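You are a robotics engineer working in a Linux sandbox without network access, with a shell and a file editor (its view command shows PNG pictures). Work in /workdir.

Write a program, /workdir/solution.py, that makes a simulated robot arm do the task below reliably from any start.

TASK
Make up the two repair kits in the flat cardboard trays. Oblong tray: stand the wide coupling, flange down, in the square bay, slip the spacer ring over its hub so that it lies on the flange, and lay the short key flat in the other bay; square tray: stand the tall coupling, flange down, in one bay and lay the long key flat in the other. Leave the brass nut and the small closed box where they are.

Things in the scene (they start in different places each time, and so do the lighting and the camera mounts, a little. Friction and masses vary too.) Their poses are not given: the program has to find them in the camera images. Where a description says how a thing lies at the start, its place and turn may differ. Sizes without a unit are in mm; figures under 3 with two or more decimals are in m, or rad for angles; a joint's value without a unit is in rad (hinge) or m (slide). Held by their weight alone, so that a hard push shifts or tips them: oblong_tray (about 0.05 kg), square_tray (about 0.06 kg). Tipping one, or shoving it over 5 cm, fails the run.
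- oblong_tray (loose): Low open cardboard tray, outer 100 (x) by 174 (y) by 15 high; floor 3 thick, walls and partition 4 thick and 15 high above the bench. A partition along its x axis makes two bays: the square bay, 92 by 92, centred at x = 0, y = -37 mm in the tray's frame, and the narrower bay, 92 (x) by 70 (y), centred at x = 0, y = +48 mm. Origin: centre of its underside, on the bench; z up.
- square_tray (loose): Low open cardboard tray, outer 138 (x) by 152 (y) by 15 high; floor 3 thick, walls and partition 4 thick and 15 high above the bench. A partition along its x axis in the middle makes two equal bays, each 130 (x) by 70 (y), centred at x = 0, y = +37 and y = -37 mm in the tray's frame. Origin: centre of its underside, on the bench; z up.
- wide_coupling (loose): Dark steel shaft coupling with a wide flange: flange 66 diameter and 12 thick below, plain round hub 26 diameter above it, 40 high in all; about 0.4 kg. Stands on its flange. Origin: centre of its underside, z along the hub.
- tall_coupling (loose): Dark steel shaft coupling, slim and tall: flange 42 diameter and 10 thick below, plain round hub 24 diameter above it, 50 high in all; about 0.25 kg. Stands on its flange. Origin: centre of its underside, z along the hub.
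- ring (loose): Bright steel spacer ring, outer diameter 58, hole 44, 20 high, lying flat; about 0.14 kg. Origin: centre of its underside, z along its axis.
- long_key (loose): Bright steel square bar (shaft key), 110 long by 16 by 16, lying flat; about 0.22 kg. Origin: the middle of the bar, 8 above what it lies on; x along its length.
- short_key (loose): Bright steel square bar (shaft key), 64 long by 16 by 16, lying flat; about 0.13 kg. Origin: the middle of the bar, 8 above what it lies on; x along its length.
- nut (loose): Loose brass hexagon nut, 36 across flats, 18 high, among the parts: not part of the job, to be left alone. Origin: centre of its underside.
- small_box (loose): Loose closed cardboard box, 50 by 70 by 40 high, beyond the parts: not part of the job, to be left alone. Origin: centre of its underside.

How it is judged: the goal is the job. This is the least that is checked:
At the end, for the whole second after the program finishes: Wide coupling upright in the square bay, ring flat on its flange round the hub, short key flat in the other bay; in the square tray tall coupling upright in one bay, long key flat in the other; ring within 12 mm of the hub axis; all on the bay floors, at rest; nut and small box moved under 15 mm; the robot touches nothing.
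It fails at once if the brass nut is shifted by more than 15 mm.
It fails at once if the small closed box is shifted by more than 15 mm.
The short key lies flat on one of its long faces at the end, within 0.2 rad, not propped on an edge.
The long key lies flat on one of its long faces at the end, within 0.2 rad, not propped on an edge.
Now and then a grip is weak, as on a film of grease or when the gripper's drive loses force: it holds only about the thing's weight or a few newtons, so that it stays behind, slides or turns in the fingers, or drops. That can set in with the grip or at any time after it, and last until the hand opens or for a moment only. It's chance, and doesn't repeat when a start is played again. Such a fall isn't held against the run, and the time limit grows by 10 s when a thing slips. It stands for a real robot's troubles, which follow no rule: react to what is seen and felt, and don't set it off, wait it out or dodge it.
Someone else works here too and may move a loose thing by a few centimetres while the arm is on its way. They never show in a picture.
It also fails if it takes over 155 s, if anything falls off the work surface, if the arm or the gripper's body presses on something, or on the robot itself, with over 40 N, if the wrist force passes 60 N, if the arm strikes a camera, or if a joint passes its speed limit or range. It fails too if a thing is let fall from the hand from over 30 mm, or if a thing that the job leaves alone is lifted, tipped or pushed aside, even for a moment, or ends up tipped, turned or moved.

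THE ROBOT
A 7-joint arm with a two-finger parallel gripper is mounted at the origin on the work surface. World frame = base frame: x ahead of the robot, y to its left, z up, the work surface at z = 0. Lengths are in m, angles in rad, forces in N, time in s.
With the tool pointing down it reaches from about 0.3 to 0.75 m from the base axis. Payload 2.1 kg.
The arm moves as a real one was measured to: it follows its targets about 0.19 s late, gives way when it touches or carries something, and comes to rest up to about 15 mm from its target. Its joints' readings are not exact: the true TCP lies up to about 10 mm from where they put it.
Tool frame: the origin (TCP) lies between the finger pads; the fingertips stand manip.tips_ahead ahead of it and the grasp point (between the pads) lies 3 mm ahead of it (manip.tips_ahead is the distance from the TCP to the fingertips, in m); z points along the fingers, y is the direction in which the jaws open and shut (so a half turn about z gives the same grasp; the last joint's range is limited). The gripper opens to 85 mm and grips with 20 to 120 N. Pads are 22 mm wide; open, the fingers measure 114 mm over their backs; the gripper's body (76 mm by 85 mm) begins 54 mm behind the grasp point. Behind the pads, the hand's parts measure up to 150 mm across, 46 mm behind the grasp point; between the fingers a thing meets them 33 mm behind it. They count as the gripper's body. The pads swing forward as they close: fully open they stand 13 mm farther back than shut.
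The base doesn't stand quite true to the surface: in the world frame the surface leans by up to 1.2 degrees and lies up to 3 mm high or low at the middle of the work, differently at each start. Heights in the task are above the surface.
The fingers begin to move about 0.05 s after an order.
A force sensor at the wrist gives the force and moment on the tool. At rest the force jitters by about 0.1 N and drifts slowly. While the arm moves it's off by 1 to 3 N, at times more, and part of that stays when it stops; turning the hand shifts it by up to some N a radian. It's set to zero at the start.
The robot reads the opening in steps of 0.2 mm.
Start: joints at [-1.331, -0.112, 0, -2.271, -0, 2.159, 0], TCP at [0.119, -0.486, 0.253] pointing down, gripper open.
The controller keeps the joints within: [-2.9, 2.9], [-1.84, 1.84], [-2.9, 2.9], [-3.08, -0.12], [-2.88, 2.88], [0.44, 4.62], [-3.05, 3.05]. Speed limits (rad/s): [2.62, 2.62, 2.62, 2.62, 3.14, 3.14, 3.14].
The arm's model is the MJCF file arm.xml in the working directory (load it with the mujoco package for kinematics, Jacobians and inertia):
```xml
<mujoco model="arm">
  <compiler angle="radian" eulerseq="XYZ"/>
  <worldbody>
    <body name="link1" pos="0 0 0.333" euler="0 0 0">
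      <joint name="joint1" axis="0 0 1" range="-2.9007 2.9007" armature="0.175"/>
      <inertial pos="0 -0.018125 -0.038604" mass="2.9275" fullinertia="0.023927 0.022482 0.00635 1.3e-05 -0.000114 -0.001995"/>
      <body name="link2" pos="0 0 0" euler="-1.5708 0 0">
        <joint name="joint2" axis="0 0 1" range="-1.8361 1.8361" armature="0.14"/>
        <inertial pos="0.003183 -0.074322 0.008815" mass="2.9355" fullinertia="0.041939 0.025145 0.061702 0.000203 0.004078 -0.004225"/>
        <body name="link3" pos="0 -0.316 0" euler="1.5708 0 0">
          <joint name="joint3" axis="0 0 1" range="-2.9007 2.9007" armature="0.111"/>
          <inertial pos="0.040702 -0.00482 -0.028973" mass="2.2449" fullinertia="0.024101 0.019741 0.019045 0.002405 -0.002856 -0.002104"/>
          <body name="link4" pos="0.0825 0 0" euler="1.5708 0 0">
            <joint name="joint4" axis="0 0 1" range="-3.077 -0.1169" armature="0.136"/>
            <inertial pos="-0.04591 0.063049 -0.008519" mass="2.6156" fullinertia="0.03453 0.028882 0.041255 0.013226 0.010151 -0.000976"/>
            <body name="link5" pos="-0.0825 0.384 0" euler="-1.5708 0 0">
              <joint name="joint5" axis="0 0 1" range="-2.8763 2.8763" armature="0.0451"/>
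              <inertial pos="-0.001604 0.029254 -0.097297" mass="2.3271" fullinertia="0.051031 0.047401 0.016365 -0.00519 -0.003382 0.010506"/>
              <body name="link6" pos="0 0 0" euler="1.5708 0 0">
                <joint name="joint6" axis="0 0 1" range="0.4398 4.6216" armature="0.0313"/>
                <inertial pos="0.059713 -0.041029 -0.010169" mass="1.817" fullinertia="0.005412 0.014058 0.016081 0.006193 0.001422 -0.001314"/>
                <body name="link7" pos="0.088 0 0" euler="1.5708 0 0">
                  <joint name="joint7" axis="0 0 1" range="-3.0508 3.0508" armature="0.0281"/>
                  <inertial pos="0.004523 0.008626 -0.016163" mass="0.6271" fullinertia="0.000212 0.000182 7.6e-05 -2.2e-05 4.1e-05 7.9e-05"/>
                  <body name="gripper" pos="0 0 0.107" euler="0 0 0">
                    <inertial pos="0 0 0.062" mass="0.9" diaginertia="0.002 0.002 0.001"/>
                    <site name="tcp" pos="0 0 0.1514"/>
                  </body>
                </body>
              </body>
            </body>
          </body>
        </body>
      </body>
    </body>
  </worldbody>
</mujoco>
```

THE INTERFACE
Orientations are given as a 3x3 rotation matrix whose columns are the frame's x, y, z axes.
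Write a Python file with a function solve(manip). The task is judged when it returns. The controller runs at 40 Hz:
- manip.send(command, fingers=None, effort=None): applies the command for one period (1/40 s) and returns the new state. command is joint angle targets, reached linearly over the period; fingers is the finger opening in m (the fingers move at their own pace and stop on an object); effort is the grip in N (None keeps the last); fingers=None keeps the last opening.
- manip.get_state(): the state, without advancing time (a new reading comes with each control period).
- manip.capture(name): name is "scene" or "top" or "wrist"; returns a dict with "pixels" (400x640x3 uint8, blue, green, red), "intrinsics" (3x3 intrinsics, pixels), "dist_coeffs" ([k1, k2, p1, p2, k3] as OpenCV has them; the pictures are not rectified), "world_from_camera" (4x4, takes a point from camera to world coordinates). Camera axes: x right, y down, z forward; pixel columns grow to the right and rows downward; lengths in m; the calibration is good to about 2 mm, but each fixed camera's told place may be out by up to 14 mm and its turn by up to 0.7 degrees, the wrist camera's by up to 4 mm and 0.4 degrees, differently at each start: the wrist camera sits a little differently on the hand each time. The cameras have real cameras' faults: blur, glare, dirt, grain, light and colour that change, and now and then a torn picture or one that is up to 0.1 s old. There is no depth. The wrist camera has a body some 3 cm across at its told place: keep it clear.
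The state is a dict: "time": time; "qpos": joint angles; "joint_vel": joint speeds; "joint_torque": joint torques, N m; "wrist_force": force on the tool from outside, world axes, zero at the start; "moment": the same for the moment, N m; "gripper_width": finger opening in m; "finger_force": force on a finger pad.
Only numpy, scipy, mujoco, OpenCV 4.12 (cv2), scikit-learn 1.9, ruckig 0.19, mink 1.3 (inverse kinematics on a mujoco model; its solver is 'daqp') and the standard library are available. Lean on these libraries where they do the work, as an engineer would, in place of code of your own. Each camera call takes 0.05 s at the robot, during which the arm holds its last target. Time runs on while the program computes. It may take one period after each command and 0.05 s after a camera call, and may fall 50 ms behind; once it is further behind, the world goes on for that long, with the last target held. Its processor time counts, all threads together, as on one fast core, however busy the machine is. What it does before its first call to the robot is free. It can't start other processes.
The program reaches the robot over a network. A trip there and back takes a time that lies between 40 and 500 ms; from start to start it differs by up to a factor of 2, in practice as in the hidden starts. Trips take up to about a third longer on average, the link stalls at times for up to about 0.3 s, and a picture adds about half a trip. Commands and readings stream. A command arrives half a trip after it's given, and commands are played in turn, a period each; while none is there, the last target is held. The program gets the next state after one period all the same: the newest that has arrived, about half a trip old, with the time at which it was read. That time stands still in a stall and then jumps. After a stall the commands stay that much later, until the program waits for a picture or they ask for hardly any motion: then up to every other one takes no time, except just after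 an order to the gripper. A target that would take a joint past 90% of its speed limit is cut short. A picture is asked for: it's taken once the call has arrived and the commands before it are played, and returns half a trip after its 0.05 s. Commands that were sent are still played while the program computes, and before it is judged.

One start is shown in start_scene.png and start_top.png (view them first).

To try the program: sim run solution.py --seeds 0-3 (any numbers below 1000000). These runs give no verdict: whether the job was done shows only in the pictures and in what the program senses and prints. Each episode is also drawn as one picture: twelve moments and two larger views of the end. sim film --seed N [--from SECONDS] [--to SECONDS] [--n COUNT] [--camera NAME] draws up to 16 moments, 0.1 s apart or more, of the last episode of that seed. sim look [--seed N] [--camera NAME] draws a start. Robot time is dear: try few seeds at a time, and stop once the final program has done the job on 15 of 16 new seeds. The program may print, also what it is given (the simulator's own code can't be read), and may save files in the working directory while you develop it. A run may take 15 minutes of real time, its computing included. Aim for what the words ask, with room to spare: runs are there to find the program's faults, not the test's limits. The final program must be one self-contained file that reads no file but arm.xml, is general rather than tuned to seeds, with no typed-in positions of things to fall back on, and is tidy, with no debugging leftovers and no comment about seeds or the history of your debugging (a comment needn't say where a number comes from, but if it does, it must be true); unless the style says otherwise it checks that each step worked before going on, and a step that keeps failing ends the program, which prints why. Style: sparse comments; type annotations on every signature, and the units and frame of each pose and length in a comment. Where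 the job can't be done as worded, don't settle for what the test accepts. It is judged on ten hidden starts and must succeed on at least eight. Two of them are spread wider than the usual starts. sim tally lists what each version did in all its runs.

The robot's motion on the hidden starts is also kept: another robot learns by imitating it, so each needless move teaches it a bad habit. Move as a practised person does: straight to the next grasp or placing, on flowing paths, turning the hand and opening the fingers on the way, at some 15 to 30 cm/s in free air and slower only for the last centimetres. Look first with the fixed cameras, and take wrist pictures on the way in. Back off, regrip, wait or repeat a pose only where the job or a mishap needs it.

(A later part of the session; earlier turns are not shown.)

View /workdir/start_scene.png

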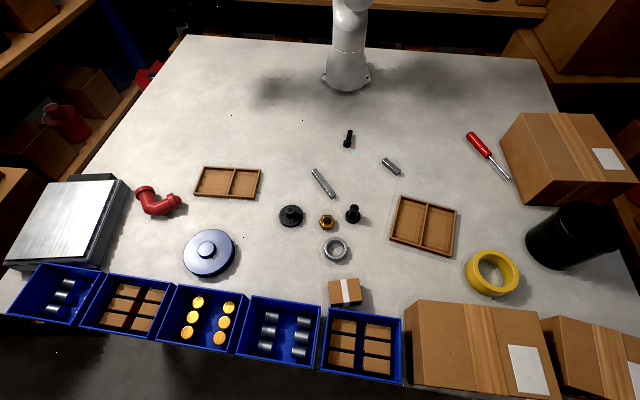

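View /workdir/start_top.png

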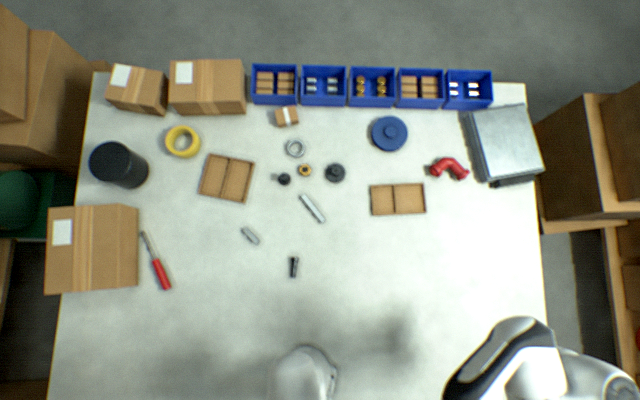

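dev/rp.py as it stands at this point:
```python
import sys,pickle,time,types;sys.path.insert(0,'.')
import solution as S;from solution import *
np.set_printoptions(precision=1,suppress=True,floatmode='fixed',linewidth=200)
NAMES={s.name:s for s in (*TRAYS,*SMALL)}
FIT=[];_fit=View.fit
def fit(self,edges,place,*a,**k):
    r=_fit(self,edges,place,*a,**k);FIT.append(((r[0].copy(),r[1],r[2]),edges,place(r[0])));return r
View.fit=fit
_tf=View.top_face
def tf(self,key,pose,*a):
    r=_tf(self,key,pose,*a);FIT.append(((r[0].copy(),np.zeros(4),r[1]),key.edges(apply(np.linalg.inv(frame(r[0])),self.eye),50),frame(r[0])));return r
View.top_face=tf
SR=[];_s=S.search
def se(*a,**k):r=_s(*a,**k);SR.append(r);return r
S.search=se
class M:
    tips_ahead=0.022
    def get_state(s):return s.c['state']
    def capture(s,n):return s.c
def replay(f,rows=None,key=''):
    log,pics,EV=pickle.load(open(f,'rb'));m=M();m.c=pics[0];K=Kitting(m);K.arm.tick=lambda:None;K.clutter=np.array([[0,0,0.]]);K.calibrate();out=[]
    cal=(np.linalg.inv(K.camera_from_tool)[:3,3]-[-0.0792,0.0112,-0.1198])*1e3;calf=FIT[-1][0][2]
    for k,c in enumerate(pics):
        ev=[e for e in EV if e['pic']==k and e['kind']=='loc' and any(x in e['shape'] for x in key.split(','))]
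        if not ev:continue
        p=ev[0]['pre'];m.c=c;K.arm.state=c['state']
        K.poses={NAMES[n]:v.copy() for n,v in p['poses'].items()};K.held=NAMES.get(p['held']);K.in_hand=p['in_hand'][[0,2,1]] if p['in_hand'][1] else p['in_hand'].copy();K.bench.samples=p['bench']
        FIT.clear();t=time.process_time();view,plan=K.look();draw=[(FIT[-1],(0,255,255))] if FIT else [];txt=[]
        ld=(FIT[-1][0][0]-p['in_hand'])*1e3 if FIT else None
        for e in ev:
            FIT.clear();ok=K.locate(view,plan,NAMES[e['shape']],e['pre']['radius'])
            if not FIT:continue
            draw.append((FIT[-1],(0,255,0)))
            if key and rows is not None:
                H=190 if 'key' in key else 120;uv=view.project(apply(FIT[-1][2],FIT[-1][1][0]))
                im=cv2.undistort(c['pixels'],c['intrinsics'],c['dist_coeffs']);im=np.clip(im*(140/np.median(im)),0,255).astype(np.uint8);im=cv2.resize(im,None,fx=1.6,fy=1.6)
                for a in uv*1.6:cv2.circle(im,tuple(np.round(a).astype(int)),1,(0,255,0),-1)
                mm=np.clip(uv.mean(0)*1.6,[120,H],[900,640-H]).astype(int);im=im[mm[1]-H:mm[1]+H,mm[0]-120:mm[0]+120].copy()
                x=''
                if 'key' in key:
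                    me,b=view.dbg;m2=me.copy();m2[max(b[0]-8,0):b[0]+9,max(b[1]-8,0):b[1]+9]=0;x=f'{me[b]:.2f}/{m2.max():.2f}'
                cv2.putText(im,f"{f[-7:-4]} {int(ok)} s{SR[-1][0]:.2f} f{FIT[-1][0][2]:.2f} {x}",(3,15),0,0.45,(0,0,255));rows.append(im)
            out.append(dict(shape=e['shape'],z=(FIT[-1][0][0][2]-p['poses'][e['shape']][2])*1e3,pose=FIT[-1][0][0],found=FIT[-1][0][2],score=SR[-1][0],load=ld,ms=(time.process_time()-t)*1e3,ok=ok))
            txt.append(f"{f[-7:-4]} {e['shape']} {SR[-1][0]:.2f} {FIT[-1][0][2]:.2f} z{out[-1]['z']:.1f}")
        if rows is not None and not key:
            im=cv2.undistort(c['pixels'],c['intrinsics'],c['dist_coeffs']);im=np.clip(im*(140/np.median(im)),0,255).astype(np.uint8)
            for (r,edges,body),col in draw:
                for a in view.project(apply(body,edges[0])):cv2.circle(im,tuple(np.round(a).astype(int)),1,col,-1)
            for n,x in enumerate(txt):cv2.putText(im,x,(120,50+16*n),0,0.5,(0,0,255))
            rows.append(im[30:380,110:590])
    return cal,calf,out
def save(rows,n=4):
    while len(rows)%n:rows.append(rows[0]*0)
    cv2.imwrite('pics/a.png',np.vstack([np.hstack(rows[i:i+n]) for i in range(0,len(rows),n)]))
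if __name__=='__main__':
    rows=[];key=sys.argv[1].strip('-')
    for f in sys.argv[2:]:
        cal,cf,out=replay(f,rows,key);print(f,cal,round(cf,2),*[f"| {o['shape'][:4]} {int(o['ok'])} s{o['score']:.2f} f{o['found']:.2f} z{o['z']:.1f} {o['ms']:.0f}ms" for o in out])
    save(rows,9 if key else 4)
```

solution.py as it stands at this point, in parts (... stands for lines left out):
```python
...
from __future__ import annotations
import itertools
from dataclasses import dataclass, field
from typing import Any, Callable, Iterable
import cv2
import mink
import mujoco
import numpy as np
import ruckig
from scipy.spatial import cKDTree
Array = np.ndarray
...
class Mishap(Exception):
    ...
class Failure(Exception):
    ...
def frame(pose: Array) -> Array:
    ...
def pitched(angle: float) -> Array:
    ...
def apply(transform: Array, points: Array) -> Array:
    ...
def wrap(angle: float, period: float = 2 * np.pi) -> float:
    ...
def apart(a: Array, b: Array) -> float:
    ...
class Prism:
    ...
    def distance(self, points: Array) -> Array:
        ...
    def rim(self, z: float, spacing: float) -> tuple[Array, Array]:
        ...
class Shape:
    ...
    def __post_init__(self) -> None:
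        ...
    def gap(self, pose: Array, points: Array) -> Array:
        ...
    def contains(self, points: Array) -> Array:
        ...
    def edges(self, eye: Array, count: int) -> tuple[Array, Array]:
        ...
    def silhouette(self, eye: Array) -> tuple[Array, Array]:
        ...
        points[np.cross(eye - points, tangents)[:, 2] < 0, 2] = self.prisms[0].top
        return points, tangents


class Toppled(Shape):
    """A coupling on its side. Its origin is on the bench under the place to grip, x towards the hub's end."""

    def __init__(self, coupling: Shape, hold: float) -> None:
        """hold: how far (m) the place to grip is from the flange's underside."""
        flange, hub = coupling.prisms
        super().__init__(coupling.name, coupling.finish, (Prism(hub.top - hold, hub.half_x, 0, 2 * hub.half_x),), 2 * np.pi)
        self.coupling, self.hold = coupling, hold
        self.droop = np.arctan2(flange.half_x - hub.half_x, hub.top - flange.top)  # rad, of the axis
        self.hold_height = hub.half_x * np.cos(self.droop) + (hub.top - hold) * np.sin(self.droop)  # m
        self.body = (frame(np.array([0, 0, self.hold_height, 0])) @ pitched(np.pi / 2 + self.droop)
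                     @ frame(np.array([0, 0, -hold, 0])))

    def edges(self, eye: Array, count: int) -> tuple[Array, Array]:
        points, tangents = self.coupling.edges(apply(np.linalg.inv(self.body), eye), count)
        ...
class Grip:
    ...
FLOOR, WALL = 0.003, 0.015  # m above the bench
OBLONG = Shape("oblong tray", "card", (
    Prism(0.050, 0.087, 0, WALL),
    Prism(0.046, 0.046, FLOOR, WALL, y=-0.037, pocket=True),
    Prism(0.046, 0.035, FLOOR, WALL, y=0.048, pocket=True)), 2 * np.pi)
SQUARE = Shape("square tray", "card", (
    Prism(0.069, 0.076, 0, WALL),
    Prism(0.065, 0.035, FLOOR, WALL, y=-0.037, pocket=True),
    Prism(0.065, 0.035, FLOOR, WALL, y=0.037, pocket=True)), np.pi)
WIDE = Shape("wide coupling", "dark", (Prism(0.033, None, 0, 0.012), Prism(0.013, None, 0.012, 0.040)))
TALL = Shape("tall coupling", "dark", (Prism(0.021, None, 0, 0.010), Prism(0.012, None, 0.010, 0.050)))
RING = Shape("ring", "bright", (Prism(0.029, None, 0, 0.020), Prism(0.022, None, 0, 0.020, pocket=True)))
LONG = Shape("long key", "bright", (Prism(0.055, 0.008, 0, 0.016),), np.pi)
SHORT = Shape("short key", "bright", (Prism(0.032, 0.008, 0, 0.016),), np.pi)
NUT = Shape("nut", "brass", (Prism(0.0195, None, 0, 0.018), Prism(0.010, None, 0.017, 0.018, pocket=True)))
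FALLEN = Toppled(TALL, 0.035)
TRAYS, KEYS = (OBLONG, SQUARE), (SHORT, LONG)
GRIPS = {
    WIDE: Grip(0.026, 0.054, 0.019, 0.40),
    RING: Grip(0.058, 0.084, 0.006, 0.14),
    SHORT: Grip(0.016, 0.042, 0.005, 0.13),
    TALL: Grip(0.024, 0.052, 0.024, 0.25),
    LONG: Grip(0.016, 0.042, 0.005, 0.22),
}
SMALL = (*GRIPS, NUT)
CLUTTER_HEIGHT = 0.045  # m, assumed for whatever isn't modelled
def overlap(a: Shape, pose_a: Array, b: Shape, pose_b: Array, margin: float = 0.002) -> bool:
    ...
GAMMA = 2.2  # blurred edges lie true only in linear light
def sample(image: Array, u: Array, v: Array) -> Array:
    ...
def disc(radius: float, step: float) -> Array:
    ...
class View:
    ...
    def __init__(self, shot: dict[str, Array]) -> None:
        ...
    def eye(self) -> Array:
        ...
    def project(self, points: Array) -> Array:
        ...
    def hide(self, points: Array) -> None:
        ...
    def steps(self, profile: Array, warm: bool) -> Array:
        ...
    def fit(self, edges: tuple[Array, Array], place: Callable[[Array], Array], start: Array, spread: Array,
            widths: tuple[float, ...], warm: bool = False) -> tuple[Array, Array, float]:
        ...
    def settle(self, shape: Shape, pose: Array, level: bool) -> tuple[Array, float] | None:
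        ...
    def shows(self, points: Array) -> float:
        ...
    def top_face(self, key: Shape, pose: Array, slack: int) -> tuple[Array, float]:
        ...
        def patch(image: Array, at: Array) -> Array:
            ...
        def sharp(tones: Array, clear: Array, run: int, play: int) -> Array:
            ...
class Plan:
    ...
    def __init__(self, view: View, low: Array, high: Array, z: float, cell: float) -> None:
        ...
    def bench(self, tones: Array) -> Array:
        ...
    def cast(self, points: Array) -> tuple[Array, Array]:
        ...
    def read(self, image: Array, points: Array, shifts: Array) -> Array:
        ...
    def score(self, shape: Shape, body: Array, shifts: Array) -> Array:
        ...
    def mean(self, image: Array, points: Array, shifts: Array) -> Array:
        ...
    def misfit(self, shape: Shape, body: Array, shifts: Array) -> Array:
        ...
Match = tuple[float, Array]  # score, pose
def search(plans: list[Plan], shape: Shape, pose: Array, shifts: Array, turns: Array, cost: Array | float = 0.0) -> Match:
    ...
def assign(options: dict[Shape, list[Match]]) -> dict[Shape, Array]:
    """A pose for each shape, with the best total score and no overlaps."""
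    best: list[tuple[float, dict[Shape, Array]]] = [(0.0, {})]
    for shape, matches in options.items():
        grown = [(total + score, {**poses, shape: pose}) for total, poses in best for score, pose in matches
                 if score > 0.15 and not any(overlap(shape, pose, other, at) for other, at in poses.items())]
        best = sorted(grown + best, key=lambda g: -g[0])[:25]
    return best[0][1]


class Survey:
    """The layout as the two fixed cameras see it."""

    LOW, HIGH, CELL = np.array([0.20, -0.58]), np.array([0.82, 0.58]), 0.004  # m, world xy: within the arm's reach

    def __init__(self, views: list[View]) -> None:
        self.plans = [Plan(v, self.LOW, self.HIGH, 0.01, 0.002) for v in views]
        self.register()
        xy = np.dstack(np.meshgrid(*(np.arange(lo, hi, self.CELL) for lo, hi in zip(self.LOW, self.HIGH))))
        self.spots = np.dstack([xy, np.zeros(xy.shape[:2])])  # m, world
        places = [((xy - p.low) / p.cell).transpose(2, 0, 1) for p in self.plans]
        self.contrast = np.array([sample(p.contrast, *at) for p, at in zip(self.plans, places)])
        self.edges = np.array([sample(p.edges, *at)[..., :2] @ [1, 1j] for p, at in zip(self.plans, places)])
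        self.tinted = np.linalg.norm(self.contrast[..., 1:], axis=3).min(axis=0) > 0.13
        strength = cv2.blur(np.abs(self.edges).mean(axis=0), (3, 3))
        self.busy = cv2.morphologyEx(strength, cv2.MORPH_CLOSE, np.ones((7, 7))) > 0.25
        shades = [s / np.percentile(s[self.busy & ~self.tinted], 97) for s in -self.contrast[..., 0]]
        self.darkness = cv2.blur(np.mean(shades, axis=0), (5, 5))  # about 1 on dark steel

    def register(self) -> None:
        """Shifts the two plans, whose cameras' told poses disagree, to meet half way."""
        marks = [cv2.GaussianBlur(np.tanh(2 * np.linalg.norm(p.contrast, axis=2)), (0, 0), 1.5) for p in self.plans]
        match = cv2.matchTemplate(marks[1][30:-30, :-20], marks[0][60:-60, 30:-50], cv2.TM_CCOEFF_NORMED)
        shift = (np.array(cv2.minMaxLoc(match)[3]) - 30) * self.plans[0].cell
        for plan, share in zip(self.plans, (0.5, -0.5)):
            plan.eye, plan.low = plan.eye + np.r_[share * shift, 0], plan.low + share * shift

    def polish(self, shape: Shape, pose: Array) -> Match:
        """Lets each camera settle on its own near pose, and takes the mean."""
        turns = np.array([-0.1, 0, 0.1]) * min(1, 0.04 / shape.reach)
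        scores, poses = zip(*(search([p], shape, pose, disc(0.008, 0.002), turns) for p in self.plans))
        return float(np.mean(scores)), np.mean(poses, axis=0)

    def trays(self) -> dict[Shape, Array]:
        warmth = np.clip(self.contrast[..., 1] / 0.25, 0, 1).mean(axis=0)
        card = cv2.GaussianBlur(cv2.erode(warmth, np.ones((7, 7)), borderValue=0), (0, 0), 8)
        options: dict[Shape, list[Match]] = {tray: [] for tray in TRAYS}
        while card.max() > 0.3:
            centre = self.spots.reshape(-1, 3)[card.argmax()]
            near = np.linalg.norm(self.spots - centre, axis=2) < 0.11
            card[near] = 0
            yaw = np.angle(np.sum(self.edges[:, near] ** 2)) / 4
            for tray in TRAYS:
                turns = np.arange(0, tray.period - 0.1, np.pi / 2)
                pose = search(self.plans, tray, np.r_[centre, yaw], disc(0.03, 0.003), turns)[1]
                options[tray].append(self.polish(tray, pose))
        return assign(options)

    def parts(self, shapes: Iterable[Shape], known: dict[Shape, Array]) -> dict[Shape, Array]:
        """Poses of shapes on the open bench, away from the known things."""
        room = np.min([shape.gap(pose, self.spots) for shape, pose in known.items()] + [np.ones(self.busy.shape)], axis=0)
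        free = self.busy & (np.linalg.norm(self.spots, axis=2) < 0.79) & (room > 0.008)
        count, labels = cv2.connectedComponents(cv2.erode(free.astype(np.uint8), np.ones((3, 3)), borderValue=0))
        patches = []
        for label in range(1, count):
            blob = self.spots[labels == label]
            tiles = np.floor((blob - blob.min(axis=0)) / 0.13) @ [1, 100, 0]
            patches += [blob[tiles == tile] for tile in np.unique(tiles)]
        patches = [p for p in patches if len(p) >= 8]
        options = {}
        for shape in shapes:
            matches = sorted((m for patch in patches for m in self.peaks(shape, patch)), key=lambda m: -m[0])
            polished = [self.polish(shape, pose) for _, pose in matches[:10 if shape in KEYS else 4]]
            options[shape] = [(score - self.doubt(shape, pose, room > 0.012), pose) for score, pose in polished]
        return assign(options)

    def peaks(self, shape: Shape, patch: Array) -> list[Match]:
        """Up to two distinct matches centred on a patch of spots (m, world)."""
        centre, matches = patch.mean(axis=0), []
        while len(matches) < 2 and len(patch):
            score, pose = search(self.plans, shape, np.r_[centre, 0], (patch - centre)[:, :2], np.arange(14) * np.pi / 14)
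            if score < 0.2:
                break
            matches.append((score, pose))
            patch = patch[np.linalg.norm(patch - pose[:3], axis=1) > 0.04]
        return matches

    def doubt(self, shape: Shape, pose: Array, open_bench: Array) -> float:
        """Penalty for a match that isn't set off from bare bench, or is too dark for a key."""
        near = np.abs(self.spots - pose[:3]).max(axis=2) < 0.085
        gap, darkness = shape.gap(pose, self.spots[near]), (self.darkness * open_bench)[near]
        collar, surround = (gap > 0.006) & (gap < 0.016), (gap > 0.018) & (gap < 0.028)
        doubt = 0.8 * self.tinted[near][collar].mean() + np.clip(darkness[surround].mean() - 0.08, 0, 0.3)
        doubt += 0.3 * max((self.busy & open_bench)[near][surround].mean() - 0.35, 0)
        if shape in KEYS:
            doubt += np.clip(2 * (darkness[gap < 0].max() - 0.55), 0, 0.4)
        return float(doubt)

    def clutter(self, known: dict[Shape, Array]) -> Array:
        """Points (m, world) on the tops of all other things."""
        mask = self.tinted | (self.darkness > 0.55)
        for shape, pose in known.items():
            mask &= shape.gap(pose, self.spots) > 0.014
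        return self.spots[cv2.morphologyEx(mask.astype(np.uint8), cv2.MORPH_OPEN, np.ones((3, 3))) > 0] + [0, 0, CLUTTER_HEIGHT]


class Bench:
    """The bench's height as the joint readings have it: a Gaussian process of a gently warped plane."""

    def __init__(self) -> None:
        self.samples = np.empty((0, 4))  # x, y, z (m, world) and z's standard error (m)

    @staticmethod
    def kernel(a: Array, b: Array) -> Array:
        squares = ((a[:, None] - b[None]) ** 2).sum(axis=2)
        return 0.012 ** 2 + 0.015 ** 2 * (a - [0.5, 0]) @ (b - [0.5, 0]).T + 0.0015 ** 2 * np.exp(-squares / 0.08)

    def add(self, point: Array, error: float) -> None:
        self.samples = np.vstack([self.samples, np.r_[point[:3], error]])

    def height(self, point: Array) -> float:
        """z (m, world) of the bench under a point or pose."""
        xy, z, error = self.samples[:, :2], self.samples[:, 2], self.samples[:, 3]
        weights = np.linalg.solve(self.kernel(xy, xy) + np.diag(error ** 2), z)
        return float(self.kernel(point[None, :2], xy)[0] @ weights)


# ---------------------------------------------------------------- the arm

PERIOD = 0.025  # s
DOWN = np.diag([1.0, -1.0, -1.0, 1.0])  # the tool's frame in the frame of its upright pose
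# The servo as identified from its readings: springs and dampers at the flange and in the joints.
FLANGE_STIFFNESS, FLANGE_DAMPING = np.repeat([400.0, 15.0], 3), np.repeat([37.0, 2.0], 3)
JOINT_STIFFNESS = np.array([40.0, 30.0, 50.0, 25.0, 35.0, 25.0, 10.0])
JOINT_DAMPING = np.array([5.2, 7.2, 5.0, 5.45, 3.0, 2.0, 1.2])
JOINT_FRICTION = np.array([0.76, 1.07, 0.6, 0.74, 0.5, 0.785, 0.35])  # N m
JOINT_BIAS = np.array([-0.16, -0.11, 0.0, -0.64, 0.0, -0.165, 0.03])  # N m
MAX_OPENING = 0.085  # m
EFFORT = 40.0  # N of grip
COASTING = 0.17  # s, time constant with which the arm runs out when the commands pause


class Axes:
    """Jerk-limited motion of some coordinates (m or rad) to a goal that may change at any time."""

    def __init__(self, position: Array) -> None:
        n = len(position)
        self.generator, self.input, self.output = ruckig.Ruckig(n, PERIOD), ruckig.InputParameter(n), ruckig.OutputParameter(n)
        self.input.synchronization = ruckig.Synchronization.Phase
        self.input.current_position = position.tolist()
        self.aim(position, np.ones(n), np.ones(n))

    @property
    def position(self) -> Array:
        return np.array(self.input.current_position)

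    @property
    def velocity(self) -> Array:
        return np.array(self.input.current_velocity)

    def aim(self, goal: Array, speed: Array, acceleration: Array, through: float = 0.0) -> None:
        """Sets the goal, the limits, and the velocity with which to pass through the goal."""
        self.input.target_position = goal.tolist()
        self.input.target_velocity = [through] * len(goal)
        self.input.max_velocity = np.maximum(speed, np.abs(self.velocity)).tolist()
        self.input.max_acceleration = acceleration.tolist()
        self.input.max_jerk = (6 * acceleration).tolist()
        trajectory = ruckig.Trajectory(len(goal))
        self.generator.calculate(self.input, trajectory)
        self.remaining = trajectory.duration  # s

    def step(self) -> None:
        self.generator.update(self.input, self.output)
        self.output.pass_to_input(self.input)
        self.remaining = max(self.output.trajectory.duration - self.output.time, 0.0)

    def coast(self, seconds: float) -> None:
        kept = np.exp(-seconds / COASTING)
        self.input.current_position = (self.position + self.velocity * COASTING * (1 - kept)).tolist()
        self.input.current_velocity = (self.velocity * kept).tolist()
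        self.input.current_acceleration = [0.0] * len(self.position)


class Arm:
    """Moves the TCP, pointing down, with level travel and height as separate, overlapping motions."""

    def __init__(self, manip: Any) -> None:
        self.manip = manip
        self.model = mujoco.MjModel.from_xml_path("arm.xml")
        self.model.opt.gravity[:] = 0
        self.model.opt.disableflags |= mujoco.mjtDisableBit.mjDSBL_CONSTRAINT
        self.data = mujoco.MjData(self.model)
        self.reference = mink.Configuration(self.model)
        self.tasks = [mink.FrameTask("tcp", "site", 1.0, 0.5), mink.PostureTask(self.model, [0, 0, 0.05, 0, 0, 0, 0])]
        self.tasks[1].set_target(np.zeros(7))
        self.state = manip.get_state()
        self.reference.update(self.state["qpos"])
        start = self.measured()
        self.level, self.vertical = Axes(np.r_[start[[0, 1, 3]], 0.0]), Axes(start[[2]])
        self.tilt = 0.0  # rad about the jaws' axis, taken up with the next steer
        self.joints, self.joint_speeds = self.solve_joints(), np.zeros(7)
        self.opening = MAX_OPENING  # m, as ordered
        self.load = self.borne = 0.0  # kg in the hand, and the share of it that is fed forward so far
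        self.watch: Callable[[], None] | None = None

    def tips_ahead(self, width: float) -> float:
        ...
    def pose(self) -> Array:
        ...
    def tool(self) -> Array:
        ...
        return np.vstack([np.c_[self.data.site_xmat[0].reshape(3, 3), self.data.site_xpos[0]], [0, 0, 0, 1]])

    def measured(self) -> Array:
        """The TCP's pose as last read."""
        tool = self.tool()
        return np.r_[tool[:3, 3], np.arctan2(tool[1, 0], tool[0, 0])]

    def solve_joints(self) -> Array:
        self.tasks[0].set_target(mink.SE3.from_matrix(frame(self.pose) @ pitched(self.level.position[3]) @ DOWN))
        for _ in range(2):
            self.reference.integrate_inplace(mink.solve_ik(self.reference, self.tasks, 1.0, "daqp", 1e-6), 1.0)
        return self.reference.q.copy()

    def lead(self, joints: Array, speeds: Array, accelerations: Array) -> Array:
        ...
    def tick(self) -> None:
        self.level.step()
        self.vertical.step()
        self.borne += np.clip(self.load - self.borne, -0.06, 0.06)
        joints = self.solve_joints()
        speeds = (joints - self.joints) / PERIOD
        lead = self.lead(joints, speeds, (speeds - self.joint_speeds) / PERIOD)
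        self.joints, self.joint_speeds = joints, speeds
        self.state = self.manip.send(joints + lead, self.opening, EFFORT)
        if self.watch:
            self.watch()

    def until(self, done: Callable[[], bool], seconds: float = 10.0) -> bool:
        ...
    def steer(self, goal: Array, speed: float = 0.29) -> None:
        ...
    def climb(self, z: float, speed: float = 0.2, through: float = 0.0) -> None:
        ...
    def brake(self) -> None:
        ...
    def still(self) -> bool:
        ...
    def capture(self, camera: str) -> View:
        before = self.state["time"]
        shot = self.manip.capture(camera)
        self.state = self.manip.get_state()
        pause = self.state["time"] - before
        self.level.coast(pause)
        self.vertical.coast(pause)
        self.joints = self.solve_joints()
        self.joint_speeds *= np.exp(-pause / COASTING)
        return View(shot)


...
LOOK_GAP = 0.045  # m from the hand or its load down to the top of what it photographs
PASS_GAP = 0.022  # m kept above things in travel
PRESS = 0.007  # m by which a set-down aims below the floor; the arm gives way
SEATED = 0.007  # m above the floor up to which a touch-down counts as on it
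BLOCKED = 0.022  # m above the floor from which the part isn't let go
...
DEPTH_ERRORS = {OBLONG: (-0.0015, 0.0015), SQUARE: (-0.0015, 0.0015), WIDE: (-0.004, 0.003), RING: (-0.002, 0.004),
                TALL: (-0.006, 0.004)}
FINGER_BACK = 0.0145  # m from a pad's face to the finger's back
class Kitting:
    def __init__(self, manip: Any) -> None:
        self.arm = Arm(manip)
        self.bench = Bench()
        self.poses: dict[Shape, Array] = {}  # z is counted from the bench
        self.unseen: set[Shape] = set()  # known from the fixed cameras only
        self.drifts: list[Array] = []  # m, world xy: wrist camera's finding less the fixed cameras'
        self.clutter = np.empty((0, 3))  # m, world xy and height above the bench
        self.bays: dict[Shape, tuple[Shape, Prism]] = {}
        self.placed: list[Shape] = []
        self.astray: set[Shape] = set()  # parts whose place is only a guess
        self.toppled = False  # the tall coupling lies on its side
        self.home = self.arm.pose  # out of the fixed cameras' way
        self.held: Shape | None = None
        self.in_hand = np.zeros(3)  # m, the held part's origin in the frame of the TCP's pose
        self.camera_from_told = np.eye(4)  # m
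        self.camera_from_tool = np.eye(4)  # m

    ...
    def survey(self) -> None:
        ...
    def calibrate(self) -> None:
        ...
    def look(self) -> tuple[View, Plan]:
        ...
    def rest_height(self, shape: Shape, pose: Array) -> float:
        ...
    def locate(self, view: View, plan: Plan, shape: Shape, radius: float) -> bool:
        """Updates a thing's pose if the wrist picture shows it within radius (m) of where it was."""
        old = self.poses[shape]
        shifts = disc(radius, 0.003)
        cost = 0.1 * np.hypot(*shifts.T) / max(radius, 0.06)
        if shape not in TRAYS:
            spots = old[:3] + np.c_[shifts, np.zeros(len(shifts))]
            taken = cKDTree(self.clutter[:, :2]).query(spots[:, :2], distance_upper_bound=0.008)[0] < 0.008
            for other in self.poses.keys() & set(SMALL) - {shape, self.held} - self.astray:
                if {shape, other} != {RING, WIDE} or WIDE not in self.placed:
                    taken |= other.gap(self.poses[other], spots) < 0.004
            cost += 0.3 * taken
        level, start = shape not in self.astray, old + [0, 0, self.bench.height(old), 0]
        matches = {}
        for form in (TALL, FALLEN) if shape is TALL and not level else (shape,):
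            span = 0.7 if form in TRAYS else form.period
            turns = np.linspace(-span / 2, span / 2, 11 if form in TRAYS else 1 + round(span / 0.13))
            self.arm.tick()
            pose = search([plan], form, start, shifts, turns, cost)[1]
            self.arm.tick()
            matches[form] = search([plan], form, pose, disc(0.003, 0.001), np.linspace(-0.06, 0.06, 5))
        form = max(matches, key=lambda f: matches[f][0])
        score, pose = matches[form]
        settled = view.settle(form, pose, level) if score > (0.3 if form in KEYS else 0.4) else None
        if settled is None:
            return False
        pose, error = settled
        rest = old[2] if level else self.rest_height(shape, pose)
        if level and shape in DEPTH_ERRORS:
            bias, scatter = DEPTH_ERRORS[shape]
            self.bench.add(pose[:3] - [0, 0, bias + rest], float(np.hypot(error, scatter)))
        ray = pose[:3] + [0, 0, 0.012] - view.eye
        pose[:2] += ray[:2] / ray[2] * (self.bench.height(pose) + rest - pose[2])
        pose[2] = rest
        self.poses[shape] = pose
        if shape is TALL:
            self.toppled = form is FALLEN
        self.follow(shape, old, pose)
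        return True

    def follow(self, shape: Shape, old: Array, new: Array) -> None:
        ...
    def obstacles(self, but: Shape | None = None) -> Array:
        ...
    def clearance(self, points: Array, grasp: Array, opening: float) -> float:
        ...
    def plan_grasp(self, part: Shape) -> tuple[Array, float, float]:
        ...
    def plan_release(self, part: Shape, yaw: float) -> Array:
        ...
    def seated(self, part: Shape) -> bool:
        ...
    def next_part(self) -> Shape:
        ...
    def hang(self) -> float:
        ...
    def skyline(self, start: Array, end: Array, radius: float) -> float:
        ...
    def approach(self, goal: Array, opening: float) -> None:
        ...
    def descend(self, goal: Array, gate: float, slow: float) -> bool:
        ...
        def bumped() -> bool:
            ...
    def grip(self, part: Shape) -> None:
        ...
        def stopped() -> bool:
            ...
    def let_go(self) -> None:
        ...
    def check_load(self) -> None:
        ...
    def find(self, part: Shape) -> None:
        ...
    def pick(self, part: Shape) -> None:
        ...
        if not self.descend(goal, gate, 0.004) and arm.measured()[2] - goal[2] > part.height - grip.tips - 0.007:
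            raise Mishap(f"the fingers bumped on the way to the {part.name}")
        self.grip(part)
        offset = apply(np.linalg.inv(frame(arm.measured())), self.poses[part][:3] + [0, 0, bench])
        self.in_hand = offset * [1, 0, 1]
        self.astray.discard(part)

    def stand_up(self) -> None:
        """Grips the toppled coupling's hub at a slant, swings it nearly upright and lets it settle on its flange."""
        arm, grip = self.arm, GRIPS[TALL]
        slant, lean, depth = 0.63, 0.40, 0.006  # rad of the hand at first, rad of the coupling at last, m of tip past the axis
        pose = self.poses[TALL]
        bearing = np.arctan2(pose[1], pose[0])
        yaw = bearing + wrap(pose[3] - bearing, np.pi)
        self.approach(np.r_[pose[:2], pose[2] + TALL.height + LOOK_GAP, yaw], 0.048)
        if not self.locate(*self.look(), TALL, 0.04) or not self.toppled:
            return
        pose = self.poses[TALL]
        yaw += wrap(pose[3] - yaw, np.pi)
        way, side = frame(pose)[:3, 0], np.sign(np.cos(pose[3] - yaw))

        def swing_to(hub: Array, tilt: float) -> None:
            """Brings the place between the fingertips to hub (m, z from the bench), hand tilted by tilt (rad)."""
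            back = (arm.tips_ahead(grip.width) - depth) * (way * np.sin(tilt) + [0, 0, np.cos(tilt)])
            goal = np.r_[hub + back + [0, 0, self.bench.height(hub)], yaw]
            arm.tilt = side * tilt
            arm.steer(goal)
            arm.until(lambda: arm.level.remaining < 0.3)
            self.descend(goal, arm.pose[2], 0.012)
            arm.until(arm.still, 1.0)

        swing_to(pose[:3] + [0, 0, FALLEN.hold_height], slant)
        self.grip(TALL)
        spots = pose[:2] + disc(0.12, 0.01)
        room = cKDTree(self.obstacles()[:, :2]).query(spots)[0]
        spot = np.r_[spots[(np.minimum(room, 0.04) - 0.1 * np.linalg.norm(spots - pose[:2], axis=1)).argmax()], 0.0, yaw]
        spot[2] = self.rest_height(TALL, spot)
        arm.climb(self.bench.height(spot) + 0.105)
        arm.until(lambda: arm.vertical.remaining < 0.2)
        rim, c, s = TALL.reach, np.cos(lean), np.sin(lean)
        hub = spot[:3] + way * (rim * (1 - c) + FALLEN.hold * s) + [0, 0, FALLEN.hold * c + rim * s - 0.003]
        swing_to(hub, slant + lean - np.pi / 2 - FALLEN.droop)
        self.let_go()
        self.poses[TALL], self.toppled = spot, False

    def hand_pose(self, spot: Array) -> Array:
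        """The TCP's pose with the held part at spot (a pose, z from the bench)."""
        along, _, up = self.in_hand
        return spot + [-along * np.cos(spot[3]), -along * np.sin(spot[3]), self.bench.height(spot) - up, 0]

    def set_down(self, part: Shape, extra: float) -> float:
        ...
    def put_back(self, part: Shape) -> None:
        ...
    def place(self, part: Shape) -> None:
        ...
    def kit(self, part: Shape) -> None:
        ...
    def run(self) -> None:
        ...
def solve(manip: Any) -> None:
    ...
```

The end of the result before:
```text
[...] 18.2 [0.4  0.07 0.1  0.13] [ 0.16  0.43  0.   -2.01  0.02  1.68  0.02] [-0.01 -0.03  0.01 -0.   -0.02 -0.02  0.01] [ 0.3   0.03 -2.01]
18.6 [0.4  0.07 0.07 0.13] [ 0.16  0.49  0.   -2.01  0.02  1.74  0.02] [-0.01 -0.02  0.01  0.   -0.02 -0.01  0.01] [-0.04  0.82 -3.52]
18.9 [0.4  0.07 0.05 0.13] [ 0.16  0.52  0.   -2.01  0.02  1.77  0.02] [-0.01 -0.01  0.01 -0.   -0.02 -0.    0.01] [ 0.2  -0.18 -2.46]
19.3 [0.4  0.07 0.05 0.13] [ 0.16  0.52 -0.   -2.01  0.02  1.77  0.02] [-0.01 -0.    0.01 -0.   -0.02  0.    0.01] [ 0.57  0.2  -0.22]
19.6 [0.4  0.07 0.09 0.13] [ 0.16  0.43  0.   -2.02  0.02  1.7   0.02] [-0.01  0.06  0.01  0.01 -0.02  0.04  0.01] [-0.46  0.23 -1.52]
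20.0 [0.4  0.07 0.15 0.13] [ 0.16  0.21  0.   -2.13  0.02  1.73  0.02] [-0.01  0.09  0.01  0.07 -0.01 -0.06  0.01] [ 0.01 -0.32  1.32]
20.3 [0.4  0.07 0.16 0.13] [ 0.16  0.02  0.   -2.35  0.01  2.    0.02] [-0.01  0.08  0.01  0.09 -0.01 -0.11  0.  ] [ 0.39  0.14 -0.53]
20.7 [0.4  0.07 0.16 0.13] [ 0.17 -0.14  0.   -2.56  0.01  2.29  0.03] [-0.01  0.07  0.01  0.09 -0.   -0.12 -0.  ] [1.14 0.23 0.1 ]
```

```bash
cd /workdir; cat > /tmp/e8.py <<'E'
exec(open('dev/ed.py').read())
rep("        self.data = mujoco.MjData(self.model)\n","        self.model.jnt_range[3, 1] = -0.6  # rad: short of the stretched elbow\n        self.data = mujoco.MjData(self.model)\n")
rep("        self.reference = mink.Configuration(self.model)\n","        self.configuration, self.limits = mink.Configuration(self.model), [mink.ConfigurationLimit(self.model)]\n")
rep('mink.FrameTask("tcp", "site", 1.0, 0.5)','mink.FrameTask("tcp", "site", 1.0, 0.5, lm_damping=1.0)')
rep('        self.reference.update(self.state["qpos"])\n','')
rep("self.joints, self.joint_speeds = self.solve_joints(), np.zeros(7)",'self.joints, self.joint_speeds = np.array(self.state["qpos"]), np.zeros(7)\n        self.joints = self.solve_joints(self.pose, 0.0, 5)')
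span("    def solve_joints(","    def lead(",'''    def solve_joints(self, pose: Array, tilt: float, rounds: int) -> Array:
        """Joints (rad) for a TCP pose and tilt (rad), starting from the planned ones."""
        self.configuration.update(self.joints)
        self.tasks[0].set_target(mink.SE3.from_matrix(frame(pose) @ pitched(tilt) @ DOWN))
        for _ in range(rounds):
            step = mink.solve_ik(self.configuration, self.tasks, 1.0, "daqp", 1e-6, limits=self.limits)
            self.configuration.integrate_inplace(step, 1.0)
        return self.configuration.q.copy()

    def at_ease(self, pose: Array, tilt: float) -> bool:
        """Whether a TCP pose and tilt (rad) keep clear of the joints' limits and singularities."""
        q = self.solve_joints(pose, tilt, 20)
        return bool(-2.95 < q[3] < -0.95 and abs(q[4]) < 1.4 and q[5] < 2.9 and abs(q[6]) < 2.7)

''')
rep('''        joints = self.solve_joints()
        speeds = (joints - self.joints) / PERIOD
''','''        speeds = (self.solve_joints(self.pose, self.level.position[3], 2) - self.joints) / PERIOD
        speeds /= max(1.0, np.abs(speeds).max() / 1.8)
        joints = self.joints + speeds * PERIOD
''')
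rep("        self.joints = self.solve_joints()\n","        self.joints = self.solve_joints(self.pose, self.level.position[3], 3)\n")
rep("Moves the TCP, pointing down, with","Moves the TCP, as a rule pointing down, with")
span("    def stand_up(","    def hand_pose(",'''    def tilted_pose(self, hub: Array, tilt: float) -> Array:
        """The TCP's pose, tilted by tilt (rad), that has the fingertips just past the pose hub (z from the bench)."""
        back = (self.arm.tips_ahead(GRIPS[TALL].width) - 0.006) * pitched(tilt)[:3, 2]
        return np.r_[apply(frame(hub), back) + [0, 0, self.bench.height(hub)], hub[3]]

    def plan_stand_up(self, spot: Array) -> list[tuple[Array, float]]:
        """TCP poses and tilts (rad) to grip the toppled coupling and to leave it leaning over spot (m, z from the bench)."""
        arm, pose = self.arm, self.poses[TALL]
        bearing, rim = np.arctan2(pose[1], pose[0]), TALL.reach
        for (slant, lean), turn, side in itertools.product(((0.63, 0.40), (0.4, 0.48), (0.1, 0.55)), (0, 0.8, -0.8, 1.6, -1.6), (-1, 1)):
            yaw = bearing + wrap(pose[3] + np.pi * (side < 0) - bearing)
            last = side * (slant + lean - np.pi / 2 - FALLEN.droop)
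            if last < -0.8:  # the wrist camera would come too low
                continue
            c, s = np.cos(lean), np.sin(lean)
            hub = np.array([side * (rim * (1 - c) + FALLEN.hold * s), 0, FALLEN.hold * c + rim * s - 0.003])
            hub = apply(frame(np.r_[spot, yaw + turn]), hub)
            steps = [(self.tilted_pose(np.r_[pose[:2], pose[2] + FALLEN.hold_height, yaw], side * slant), side * slant),
                     (self.tilted_pose(np.r_[hub, yaw + turn], last), last)]
            if all(arm.at_ease(at + [0, 0, up, 0], tilt) for at, tilt in steps for up in (0.0, 0.07)):
                return steps
        raise Failure(f"the toppled {TALL.name} lies where the arm can't stand it up")

    def swing_to(self, goal: Array, tilt: float) -> None:
        """Turns the hand to tilt (rad) above the TCP pose goal, then lowers it there."""
        self.arm.tilt = tilt
        self.arm.steer(goal)
        self.arm.until(lambda: self.arm.level.remaining < 0.3)
        self.descend(goal, self.arm.pose[2], 0.012)
        self.arm.until(self.arm.still, 1.0)

    def stand_up(self) -> None:
        """Grips the toppled coupling's hub at a slant, swings it nearly upright and lets it settle on its flange."""
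        arm, pose = self.arm, self.poses[TALL]
        self.approach(np.r_[pose[:2], pose[2] + TALL.height + LOOK_GAP, arm.pose[3]], 0.048)
        if not self.locate(*self.look(), TALL, 0.04) or not self.toppled:
            return
        shifts = disc(0.12, 0.01)
        room = cKDTree(self.obstacles(TALL)[:, :2]).query(pose[:2] + shifts)[0]
        spot = np.r_[pose[:2] + shifts[(np.minimum(room, 0.04) - 0.1 * np.hypot(*shifts.T)).argmax()], 0.0, 0.0]
        spot[2] = self.rest_height(TALL, spot)
        grasp, release = self.plan_stand_up(spot[:3])
        self.swing_to(*grasp)
        self.grip(TALL)
        arm.climb(self.bench.height(spot) + 0.105)
        arm.until(lambda: arm.vertical.remaining < 0.2)
        self.swing_to(*release)
        self.let_go()
        self.poses[TALL], self.toppled = spot, False

''')
rep('''    def __init__(self, coupling: Shape, hold: float) -> None:
        """hold: how far (m) the place to grip is from the flange's underside."""''','''    def __init__(self, coupling: Shape, hold: float, propped: float) -> None:
        """hold: m from the flange's underside to the place to grip; propped: m of wall under the hub's end."""''')
rep("np.arctan2(flange.half_x - hub.half_x, hub.top","np.arctan2(flange.half_x - hub.half_x - propped, hub.top")
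rep("hub.half_x * np.cos(self.droop) + (hub.top - hold) * np.sin(self.droop)  # m","flange.half_x * np.cos(self.droop) - (hold - flange.top) * np.sin(self.droop)  # m")
rep("                     @ frame(np.array([0, 0, -hold, 0])))\n","""                     @ frame(np.array([0, 0, -hold, 0])))
        self.skin = apply(self.body, np.array([[0, y, 0.005] for y in (-0.016, -0.008, 0.008, 0.016)]
                                              + [[0, 0, z] for z in (0.015, 0.025, 0.035, 0.045)]))
""")
rep("FALLEN = Toppled(TALL, 0.035)","TOPPLED = (Toppled(TALL, 0.035, 0.0), Toppled(TALL, 0.035, WALL - FLOOR))")
rep("(TALL, FALLEN) if","(TALL, *TOPPLED) if")
rep("self.toppled = form is FALLEN","self.toppled = form if form in TOPPLED else None")
rep("self.toppled = False  # the tall coupling lies on its side","self.toppled: Toppled | None = None  # how the tall coupling lies, if on its side")
rep("= spot, False","= spot, None")
rep("arm, pose = self.arm, self.poses[TALL]\n        bearing, rim","arm, pose, form = self.arm, self.poses[TALL], self.toppled\n        bearing, rim")
rep("FALLEN.","form.")
rep("        rest = old[2] if level else self.rest_height(shape, pose)","        rest = old[2] if level else self.rest_height(shape, pose)\n        if form is TOPPLED[1]:\n            rest = min(rest, FLOOR)")
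rep("score > (0.3 if form in KEYS else 0.4)","score > (0.3 if form in KEYS or not level else 0.4)")
done()
E
python /tmp/e8.py; python - <<'E'
s=open('/workdir/dev/rp.py').read()
s=s.replace("            FIT.clear();ok=","            FIT.clear();SR.clear();K.astray={NAMES[e['shape']]} if ASTRAY else set();ok=").replace("SR=[];","SR=[];ASTRAY='/d' in sys.argv[-1];")
s=s.replace("""f{FIT[-1][0][2]:.2f} {x}",""","""f{FIT[-1][0][2]:.2f} {[round(a[0],2) for a in SR[1::2]]}",""").replace("if 'key' in key:\n","if 0:\n").replace('{int(ok)} s{SR[-1][0]:.2f}','{int(ok)}')
open('/workdir/dev/rp.py','w').write(s)
E
OMP_NUM_THREADS=1 python dev/rp.py tall data/d2/* data/d/r_009.pkl data/d/r_010.pkl data/d/r_012.pkl >/dev/null
```

View /workdir/pics/a.png

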